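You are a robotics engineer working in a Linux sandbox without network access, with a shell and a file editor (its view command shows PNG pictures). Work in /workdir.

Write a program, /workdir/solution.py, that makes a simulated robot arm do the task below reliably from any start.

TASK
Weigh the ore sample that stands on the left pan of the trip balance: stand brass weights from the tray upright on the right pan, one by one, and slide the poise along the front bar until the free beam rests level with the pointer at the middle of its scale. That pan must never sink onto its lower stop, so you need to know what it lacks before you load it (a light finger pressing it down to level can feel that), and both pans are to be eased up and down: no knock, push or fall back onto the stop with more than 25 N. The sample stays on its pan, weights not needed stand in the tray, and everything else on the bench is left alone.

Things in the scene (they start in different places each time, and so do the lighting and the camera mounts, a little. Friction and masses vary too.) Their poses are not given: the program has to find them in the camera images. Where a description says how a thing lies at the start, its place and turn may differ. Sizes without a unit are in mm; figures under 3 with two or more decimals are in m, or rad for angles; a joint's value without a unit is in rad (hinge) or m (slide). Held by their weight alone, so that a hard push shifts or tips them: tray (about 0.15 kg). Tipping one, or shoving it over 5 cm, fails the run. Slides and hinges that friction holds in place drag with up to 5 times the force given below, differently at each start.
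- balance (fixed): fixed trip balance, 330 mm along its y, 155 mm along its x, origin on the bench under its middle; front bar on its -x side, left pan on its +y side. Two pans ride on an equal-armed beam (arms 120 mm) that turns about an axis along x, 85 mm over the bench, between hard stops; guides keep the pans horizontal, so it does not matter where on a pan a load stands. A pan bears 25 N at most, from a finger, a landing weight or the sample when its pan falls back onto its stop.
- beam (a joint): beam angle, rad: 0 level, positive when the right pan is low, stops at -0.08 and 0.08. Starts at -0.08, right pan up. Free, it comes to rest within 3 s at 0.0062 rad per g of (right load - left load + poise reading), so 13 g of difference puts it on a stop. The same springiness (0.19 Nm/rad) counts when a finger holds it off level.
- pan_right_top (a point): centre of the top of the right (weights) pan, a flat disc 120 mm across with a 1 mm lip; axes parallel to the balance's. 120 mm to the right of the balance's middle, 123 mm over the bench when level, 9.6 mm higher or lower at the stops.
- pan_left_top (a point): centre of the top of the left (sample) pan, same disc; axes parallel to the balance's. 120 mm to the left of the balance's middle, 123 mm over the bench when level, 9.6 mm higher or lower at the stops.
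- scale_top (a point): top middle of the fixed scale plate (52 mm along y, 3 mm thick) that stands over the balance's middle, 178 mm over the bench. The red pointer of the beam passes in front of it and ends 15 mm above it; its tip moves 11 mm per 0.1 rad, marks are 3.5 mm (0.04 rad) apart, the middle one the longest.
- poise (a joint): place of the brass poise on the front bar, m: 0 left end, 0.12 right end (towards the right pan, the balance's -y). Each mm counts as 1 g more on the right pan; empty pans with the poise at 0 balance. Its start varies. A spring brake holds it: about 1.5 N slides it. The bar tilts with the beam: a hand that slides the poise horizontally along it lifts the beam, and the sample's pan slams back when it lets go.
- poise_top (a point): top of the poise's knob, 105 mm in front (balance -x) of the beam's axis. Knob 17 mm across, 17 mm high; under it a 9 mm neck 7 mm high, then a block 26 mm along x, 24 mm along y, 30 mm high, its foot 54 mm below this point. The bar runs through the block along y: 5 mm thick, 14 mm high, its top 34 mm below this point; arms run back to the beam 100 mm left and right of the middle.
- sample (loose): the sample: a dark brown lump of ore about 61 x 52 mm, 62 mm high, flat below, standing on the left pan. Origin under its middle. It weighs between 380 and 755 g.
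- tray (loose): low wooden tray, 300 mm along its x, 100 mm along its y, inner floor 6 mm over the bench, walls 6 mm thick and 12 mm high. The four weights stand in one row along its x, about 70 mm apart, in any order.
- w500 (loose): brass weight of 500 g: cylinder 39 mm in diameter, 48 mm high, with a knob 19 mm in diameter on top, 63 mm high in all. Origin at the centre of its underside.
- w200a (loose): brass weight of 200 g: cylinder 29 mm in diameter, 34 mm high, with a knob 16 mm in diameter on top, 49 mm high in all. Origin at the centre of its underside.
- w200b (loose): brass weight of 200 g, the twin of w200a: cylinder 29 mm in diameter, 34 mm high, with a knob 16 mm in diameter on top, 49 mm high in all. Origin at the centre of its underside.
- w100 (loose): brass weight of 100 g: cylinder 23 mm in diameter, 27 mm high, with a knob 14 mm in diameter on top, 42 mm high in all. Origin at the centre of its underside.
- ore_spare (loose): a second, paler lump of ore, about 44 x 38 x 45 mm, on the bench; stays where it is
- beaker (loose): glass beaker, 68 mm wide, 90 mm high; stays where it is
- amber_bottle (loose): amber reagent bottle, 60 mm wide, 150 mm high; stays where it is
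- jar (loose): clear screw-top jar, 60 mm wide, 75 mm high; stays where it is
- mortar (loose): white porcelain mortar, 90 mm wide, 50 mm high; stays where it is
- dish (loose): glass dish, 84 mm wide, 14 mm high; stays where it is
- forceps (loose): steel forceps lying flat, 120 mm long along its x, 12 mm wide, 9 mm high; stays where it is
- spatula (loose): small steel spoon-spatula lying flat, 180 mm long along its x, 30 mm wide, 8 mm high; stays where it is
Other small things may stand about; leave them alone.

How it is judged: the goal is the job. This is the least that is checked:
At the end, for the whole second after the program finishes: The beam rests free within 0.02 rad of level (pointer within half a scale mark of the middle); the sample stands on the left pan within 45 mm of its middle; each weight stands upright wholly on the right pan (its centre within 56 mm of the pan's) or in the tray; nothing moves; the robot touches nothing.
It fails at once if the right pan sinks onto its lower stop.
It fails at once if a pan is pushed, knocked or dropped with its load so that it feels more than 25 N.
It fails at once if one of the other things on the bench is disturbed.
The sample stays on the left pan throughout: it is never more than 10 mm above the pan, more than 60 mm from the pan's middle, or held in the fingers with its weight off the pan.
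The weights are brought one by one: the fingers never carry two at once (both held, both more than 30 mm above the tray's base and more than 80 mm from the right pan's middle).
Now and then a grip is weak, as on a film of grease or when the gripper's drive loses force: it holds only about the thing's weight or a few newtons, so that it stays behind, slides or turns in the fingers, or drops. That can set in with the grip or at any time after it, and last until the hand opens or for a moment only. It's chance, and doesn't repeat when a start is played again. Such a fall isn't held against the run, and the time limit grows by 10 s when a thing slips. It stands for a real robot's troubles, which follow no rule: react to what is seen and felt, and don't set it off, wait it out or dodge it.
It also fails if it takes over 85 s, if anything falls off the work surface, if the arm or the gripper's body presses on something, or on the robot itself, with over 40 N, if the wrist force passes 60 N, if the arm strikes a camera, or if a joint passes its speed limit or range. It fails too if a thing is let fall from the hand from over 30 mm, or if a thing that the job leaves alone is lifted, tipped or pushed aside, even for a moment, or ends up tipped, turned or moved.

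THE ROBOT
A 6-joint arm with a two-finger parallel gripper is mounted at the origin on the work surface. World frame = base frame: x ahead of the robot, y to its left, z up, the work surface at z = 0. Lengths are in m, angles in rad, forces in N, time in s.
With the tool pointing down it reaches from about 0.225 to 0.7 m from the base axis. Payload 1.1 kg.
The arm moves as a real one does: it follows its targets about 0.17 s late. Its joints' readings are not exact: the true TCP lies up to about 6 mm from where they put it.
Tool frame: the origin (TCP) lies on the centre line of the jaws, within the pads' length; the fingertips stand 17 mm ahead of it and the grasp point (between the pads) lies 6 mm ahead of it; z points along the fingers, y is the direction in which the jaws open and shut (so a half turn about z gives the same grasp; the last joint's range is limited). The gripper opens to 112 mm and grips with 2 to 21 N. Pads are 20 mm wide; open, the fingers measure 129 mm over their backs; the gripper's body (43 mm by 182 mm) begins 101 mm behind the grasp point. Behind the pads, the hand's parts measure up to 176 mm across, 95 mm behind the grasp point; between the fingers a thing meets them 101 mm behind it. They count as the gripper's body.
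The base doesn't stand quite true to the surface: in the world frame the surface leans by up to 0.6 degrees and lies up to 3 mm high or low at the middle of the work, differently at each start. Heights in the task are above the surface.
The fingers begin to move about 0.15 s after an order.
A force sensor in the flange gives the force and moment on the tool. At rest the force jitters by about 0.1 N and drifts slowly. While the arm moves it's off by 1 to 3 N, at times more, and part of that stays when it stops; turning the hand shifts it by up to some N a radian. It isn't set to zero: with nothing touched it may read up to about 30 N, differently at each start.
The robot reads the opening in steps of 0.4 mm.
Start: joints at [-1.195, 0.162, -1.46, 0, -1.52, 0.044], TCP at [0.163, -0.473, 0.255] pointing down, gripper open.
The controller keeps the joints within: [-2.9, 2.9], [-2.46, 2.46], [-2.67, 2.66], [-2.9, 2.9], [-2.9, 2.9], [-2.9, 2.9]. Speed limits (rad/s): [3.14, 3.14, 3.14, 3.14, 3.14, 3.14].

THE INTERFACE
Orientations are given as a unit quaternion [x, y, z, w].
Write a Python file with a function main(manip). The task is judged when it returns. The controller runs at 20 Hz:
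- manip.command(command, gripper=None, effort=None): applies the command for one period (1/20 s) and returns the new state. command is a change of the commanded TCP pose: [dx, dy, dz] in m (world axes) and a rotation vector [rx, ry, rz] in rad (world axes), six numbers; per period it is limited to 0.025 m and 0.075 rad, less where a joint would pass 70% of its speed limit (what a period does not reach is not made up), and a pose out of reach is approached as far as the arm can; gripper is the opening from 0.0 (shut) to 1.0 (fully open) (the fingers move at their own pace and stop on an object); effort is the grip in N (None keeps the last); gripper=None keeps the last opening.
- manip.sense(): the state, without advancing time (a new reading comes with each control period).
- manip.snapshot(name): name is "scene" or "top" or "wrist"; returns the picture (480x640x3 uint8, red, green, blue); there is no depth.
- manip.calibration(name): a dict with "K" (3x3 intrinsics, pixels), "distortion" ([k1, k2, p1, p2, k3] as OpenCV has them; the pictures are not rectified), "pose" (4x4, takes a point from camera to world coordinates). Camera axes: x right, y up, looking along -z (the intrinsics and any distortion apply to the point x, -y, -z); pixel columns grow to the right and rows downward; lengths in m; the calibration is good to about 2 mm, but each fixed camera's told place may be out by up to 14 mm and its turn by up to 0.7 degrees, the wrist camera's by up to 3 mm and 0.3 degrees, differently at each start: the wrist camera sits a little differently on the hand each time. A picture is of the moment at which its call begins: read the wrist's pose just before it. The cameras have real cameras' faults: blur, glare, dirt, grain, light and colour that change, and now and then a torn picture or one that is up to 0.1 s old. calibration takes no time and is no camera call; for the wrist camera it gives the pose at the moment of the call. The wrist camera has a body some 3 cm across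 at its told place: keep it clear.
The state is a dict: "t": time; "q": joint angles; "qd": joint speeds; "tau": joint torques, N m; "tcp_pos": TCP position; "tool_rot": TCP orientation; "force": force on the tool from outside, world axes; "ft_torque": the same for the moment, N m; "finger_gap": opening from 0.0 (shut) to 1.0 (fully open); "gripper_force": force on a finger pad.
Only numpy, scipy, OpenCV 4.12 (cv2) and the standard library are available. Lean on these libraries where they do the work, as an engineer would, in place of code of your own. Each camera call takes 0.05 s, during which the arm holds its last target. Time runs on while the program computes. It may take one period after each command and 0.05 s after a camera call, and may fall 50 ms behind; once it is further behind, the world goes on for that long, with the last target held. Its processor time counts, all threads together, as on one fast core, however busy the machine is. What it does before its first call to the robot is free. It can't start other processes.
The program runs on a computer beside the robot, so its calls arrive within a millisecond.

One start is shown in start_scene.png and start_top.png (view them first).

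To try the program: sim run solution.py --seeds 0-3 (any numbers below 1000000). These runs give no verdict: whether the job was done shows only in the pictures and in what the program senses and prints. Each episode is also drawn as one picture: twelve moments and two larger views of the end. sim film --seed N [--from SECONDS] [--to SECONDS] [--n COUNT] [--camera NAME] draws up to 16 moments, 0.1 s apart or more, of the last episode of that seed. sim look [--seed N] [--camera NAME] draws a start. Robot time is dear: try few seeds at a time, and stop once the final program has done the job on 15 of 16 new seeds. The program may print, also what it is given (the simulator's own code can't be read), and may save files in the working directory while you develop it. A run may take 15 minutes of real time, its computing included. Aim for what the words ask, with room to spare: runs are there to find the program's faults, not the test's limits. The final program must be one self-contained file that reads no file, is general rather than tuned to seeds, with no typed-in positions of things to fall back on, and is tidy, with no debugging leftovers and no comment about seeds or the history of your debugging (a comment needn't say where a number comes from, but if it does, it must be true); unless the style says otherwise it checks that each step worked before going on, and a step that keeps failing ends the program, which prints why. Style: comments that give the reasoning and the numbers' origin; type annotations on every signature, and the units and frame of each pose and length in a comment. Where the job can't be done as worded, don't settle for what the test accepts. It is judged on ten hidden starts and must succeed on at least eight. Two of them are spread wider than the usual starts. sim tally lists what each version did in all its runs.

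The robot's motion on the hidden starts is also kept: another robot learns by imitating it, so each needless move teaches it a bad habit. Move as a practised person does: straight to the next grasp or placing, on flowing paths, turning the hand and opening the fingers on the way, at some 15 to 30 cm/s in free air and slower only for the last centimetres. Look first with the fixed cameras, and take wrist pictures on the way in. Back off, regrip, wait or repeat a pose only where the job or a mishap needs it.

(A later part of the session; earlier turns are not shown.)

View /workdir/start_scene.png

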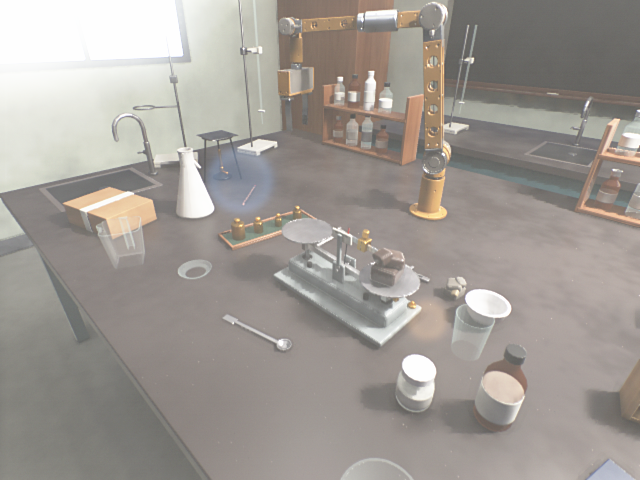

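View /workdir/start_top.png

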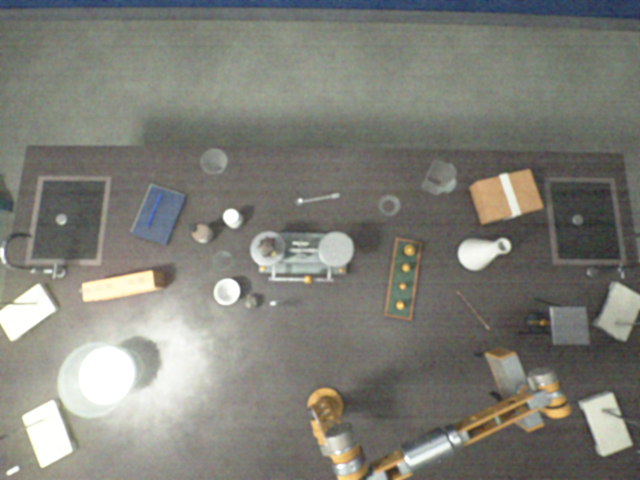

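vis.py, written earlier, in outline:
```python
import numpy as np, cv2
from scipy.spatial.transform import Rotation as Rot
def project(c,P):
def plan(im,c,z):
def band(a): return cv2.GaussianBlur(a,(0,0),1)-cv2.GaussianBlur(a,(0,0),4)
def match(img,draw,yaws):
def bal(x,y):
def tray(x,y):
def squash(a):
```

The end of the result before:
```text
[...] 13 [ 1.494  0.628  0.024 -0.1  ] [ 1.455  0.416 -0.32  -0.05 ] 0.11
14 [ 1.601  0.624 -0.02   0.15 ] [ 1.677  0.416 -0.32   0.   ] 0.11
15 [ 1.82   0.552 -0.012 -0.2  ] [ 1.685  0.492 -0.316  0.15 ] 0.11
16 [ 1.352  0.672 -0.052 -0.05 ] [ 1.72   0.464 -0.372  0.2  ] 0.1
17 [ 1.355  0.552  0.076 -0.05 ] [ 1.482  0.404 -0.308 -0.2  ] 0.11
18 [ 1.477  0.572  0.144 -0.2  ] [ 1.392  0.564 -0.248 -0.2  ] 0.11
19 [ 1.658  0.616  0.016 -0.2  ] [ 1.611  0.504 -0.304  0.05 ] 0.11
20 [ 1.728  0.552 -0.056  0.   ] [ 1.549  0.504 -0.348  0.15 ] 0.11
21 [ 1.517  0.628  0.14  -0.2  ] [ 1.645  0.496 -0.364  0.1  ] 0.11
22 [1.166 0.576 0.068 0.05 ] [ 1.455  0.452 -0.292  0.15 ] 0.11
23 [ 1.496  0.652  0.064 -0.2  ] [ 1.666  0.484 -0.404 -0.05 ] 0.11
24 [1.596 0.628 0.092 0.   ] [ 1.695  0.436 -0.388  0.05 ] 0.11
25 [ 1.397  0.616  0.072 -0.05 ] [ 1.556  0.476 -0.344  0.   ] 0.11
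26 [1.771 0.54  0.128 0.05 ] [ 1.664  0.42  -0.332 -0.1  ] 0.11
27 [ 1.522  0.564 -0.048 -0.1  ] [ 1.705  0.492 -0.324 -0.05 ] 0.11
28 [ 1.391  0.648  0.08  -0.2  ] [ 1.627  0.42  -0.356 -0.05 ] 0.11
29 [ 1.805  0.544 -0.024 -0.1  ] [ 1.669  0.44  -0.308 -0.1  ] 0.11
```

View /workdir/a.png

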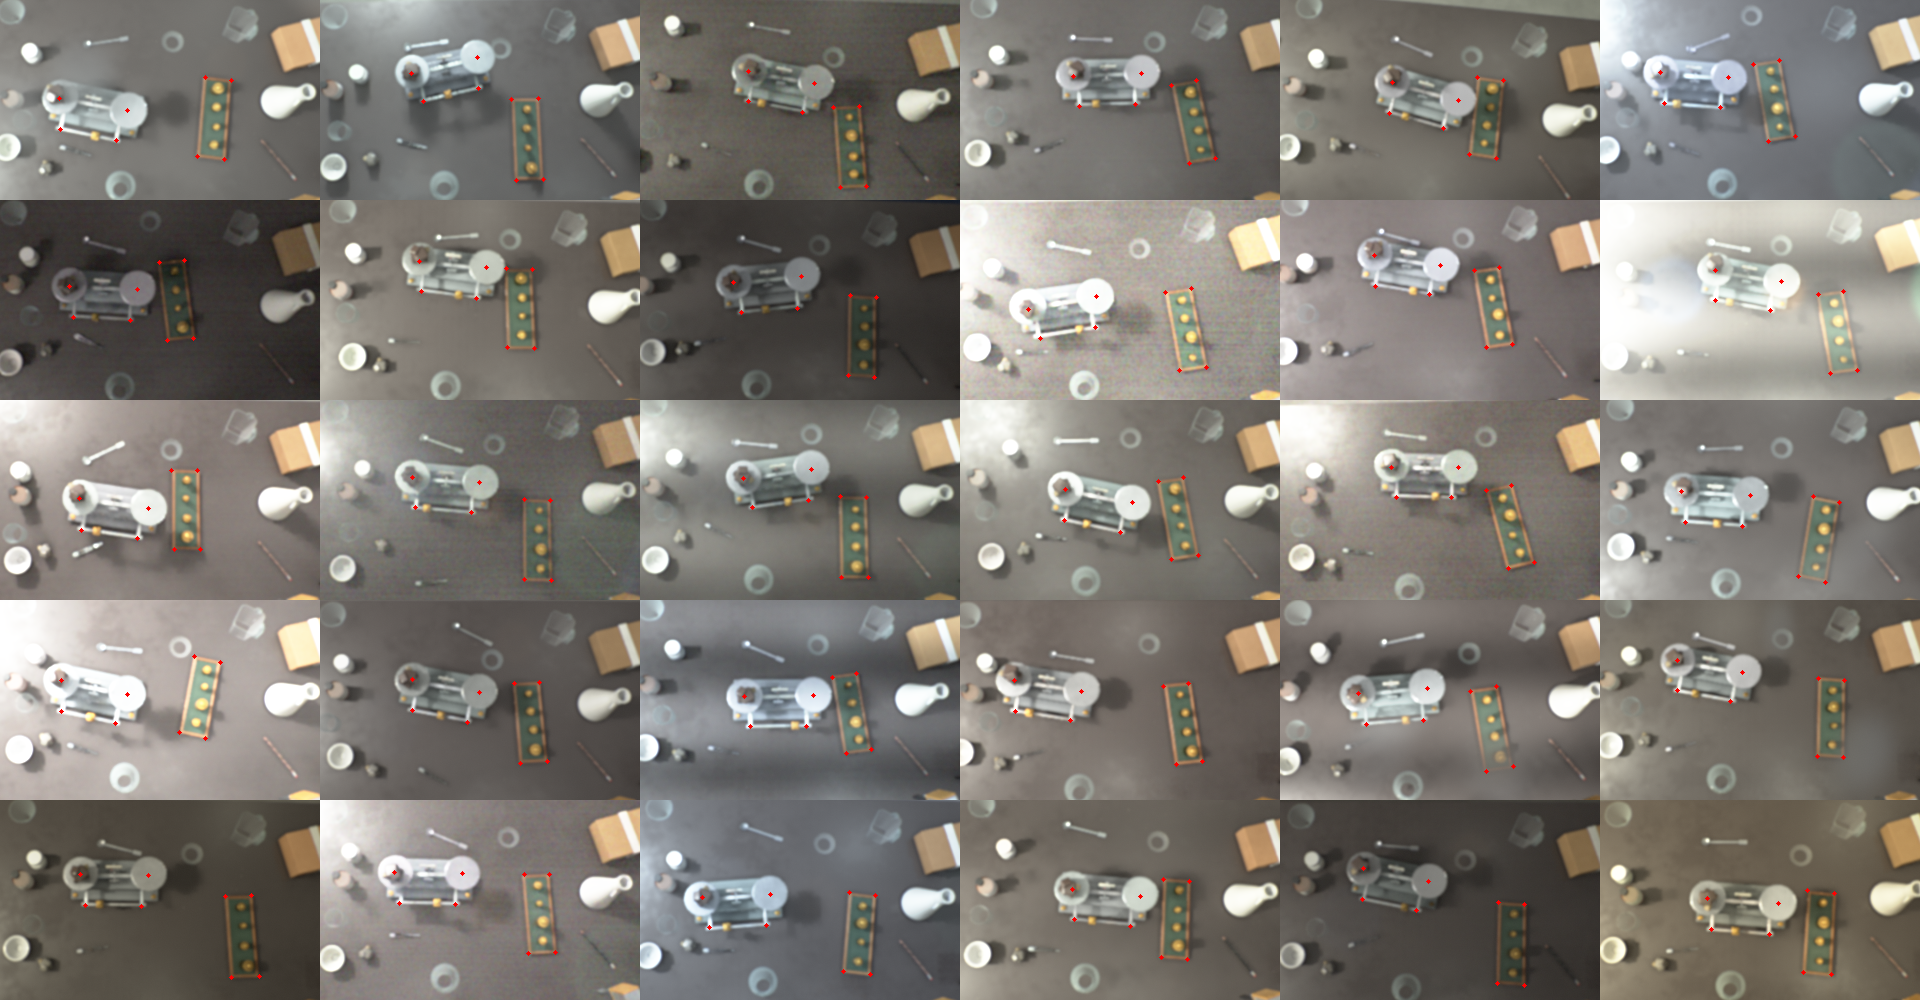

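```bash
cd /workdir; cat >> vis.py <<'E'
from scipy.optimize import least_squares
from scipy.ndimage import map_coordinates
def world(b,P): return Rot.from_euler('z',b[3]).apply(np.reshape(P,(-1,3))).reshape(np.shape(P))+b[:3]
def rim(side,th,n=72,r=.06):
    a=np.arange(n)*2*np.pi/n; 
    C=np.array([0,side*.12*np.cos(th),.124-side*.12*np.sin(-th)]); N=np.c_[np.cos(a),np.sin(a),0*a]
    return C+r*N,N
def onbeam(P,th): return Rot.from_euler('x',th).apply(P)+[0,0,.085]
E
cat > t2.py <<'E'
from vis import *; import pickle
np.set_printoptions(suppress=True,precision=4,linewidth=150)
l,p=pickle.load(open('d/e1.pkl','rb'))
def edges(g,c,b,P,N,w):
    u=project(c,world(b,P)); n=project(c,world(b,P+.001*N))-u; n/=np.linalg.norm(n,axis=1)[:,None]
    s=np.arange(-w,w+.1,.5); S=u[:,None]+s[:,None]*n[:,None]
    v=map_coordinates(g,[S[...,1],S[...,0]],order=1,cval=np.nan); d=np.nan_to_num(-np.gradient(v,axis=1)); k=d.argmax(1)
    ok=d.max(1)>4
    return S[np.arange(len(u)),k],n,ok
out=[]
for k in ('bal0','poise0','poise1','front','side','side2'):
    im,c,s=p[k]; g=cv2.GaussianBlur(im.astype(np.float32).mean(2),(0,0),1); b=np.array([.544,.116,0,-.2])
    P,N=[np.vstack(x) for x in zip(rim(1,-.08),rim(-1,-.08))]
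    for w in (25,15,8,4,3):
        E,n,ok=edges(g,c,b,P,N,w)
        b=least_squares(lambda b:((project(c,world(b,P))-E)*n).sum(1)[ok],b,loss='cauchy',f_scale=w/6,x_scale=[1,1,1,8]).x
    print(k,b,ok.sum())
    o=cv2.resize(im[...,::-1],None,fx=2,fy=2,interpolation=cv2.INTER_CUBIC)
    def dot(P,col):
        for u in project(c,world(b,np.array(P))): cv2.circle(o,tuple((u*2+.5).round().astype(int)),1,col,-1)
    dot(P,(0,0,255))
    dot(onbeam([(-.105+sx*.0025,y,.007) for y in np.arange(-.1,.101,.01) for sx in (1,-1)],-.08),(255,0,0))
    dot(onbeam([(0,0,z) for z in (.0,.05,.08,.108)],-.08),(255,0,0))
    dot([(.01,y,.178) for y in (-.026,0,.026)],(0,200,0))
    out.append(o[:860,:1200])
cv2.imwrite('a.png',np.vstack([np.hstack(out[1:3]),np.hstack(out[3:5])]))
E
python3 t2.py
```

View /workdir/a.png

```text
bal0 [ 0.5355  0.1065  0.0029 -0.2227] 83
poise0 [ 0.5347  0.1097  0.006  -0.215 ] 109
poise1 [ 0.5349  0.11    0.005  -0.2164] 81
front [ 0.5322  0.1106  0.0048 -0.2245] 119
side [ 0.5342  0.1086  0.0069 -0.2257] 64
side2 [ 0.535   0.1088  0.0061 -0.2234] 60
```

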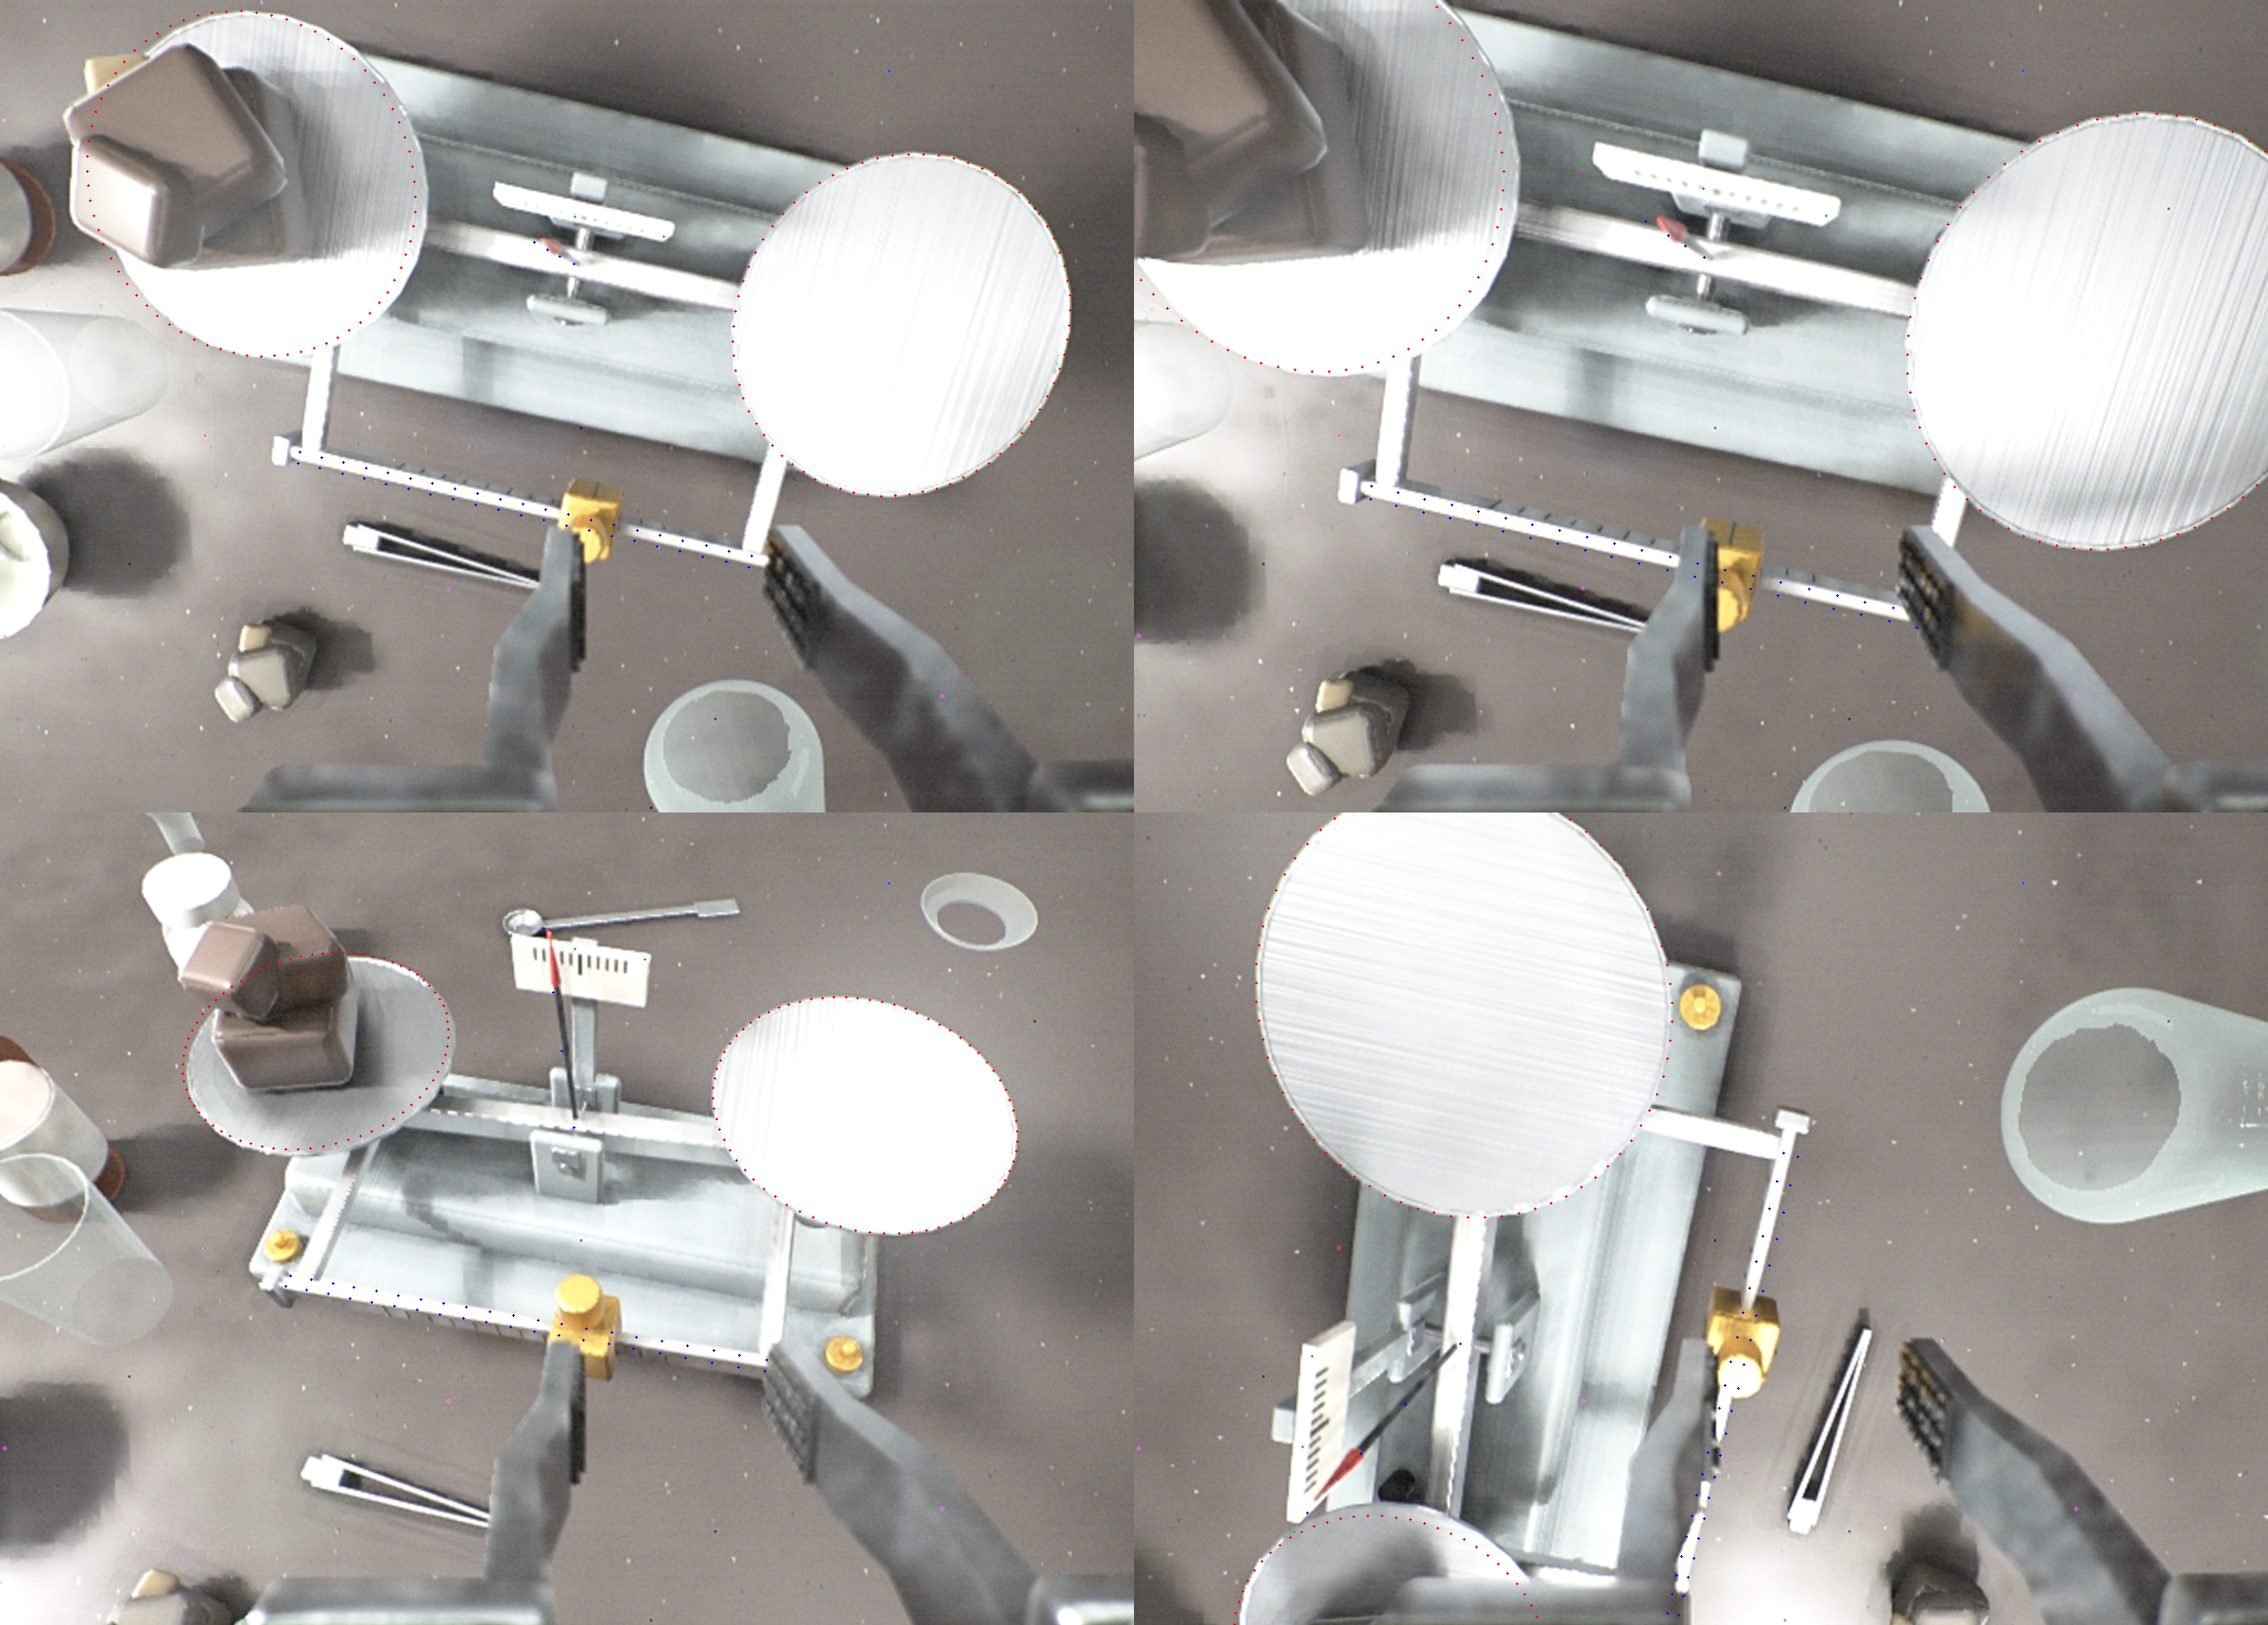

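```bash
cd /workdir; cat > t2.py <<'E'
from vis import *; import pickle
np.set_printoptions(suppress=True,precision=4,linewidth=150)
l,p=pickle.load(open('d/e1.pkl','rb'))
def edges(g,c,b,P,N,w):
    u=project(c,world(b,P)); n=project(c,world(b,P+.001*N))-u; n/=np.linalg.norm(n,axis=1)[:,None]
    s=np.arange(-w,w+.1,.25); S=u[:,None]+s[:,None]*n[:,None]
    v=map_coordinates(g,[S[...,1],S[...,0]],order=1,cval=np.nan); d=np.nan_to_num(-cv2.GaussianBlur(np.gradient(v,axis=1),(7,1),0)); k=d.argmax(1)
    ok=d.max(1)>2
    return S[np.arange(len(u)),k],n,ok
out=[]
def PN(r): return [np.vstack(x) for x in zip(rim(1,-.08,r=r),rim(-1,-.08,r=r))]
for k in ('bal0','poise0','poise1','front','side','side2'):
    im,c,s=p[k]; g=cv2.GaussianBlur(im.astype(np.float32).mean(2),(0,0),1); b=np.array([.535,.108,0,-.22,.061])
    for w in (15,8,4,3):
        E,n,ok=edges(g,c,b[:4],*PN(b[4]),w)
        r=least_squares(lambda b:((project(c,world(b[:4],PN(b[4])[0]))-E)*n).sum(1)[ok],b,loss='cauchy',f_scale=w/6,x_scale=[1,1,1,8,1]);b=r.x
    print(k,b,ok.sum(),np.median(abs(r.fun)))
    o=cv2.resize(im[...,::-1],None,fx=3,fy=3,interpolation=cv2.INTER_CUBIC)
    def dot(P,col):
        for u in project(c,world(b,np.array(P))): cv2.circle(o,tuple((u*3+1).round().astype(int)),1,col,-1)
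    dot(PN(b[4])[0],(0,0,255))
    dot(onbeam([(-.105+sx*.0025,y,.007) for y in np.arange(-.1,.101,.01) for sx in (1,-1)],-.08),(255,0,0))
    dot(onbeam([(-.105+sx*.0025,y,-.007) for y in np.arange(-.1,.101,.01) for sx in (-1,)],-.08),(0,200,0))
    dot(onbeam([(0,0,z) for z in (.0,.05,.08,.108)],-.08),(255,0,0))
    dot([(.012+x,y,.178) for y in (-.026,0,.026) for x in (-.0015,.0015)],(0,200,0))
    x0={'poise0':120,'poise1':90,'front':120,'side':40}.get(k,0); y0={'side':140}.get(k,50)
    out.append(o[y0*3:y0*3+870,x0*3:x0*3+1050])
cv2.imwrite('a.png',np.vstack([np.hstack(out[1:3]),np.hstack(out[3:5])]))
E
python3 t2.py
```

View /workdir/a.png

```text
bal0 [ 0.5345  0.1076  0.001  -0.2175  0.0615] 84 0.22676074902969579
poise0 [ 0.5346  0.1077  0.0011 -0.2166  0.0613] 121 0.23763348672227905
poise1 [ 0.5344  0.1079  0.0009 -0.2151  0.0612] 97 0.2706704504539198
front [ 0.5343  0.1093  0.0008 -0.2132  0.0613] 123 0.2251092574928246
side [ 0.535   0.1082  0.0016 -0.2167  0.0614] 78 0.24872754593226198
side2 [ 0.535   0.1083  0.001  -0.2169  0.0615] 72 0.25158865512632833
```

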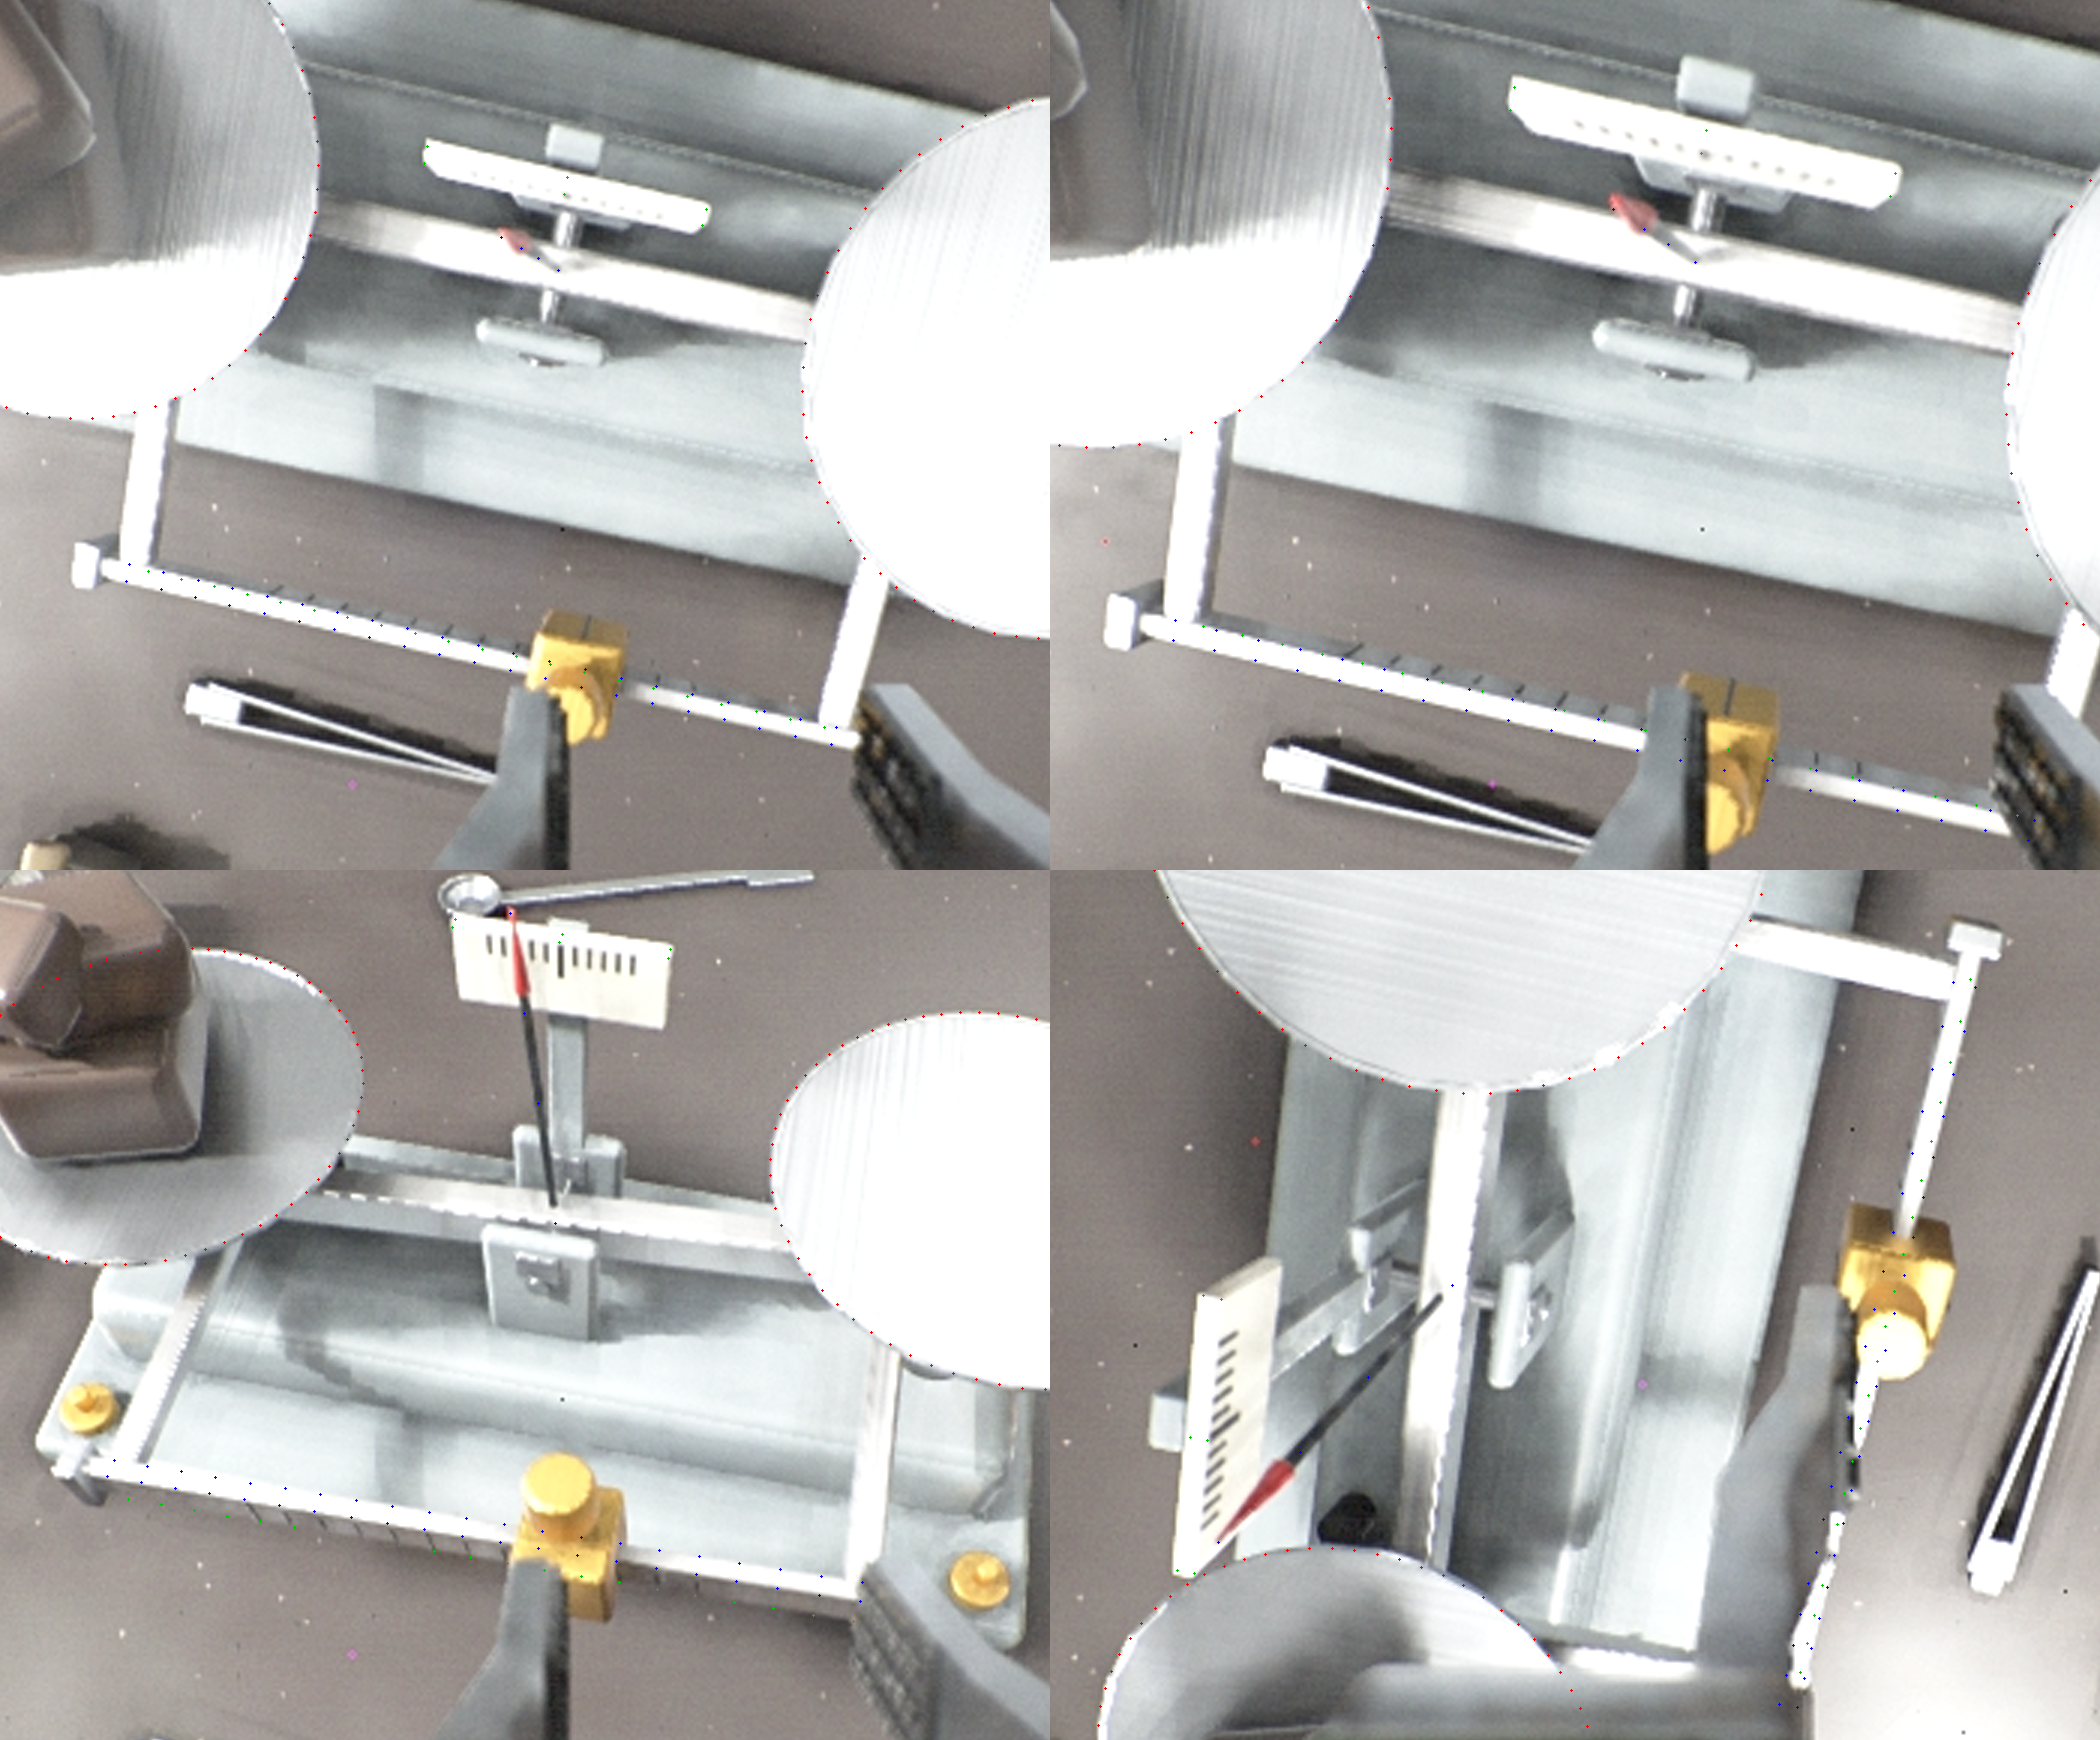

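```bash
cd /workdir; cat > t3.py <<'E'
from vis import *; import pickle
np.set_printoptions(suppress=True,precision=4,linewidth=150)
def brass(im):
    f=cv2.GaussianBlur(im.astype(np.float32),(0,0),1.0)
    m=np.median(f[::8,::8].reshape(-1,3),0); f*=(m.mean()/m)*[1.04,.985,.975]
    r,g,b=f.transpose(2,0,1)
    y=(g-b)/(g+25)
    return (y>.2)&(r>g*.97)&((r-g)<.9*(g-b)),y
o=[];o2=[]
for i,l in enumerate(open('d/tops.txt')):
    d=pickle.load(open(l.split()[0],'rb')); c,ims=d['wrist']; s=d['s']; im=ims[0]
    m,y=brass(im); v=im[...,::-1].copy(); 
    big=cv2.resize(v[170:360,:250],None,fx=1.5,fy=1.5); mm=cv2.resize(m[170:360,:250].astype(np.uint8),big.shape[1::-1],interpolation=0)
    cv2.drawContours(big,cv2.findContours(mm,cv2.RETR_LIST,1)[0],-1,(255,0,0),1); o.append(big)
    R=Rot.from_quat(s['tool_rot']); u=project(c,s['tcp_pos']+R.apply([(x,.056,z) for x in (.01,-.01) for z in (.017,-.013)]))
    big=cv2.resize(v[260:370,455:545],None,fx=3,fy=3,interpolation=cv2.INTER_CUBIC)
    for q in u: cv2.circle(big,tuple(((q-[455,260])*3+1).round().astype(int)),2,(0,0,255),-1)
    o2.append(big)
    if i<5: print(R.inv().apply(c['pose'][:3,3]-s['tcp_pos']),c['K'][0])
cv2.imwrite('a.png',np.vstack([np.hstack(o[i:i+5]) for i in range(0,30,5)]))
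cv2.imwrite('b.png',np.vstack([np.hstack(o2[i:i+6]) for i in range(0,18,6)]))
E
python3 t3.py
```

View /workdir/a.png

View /workdir/b.png

```text
[ 0.0672 -0.0201 -0.1571] [392.96   0.   312.03]
[ 0.0672 -0.0201 -0.1571] [392.96   0.   312.03]
[ 0.0672 -0.0201 -0.1571] [392.96   0.   312.03]
[ 0.0672 -0.0201 -0.1569] [392.96   0.   312.03]
[ 0.0672 -0.0201 -0.1571] [392.96   0.   312.03]
```

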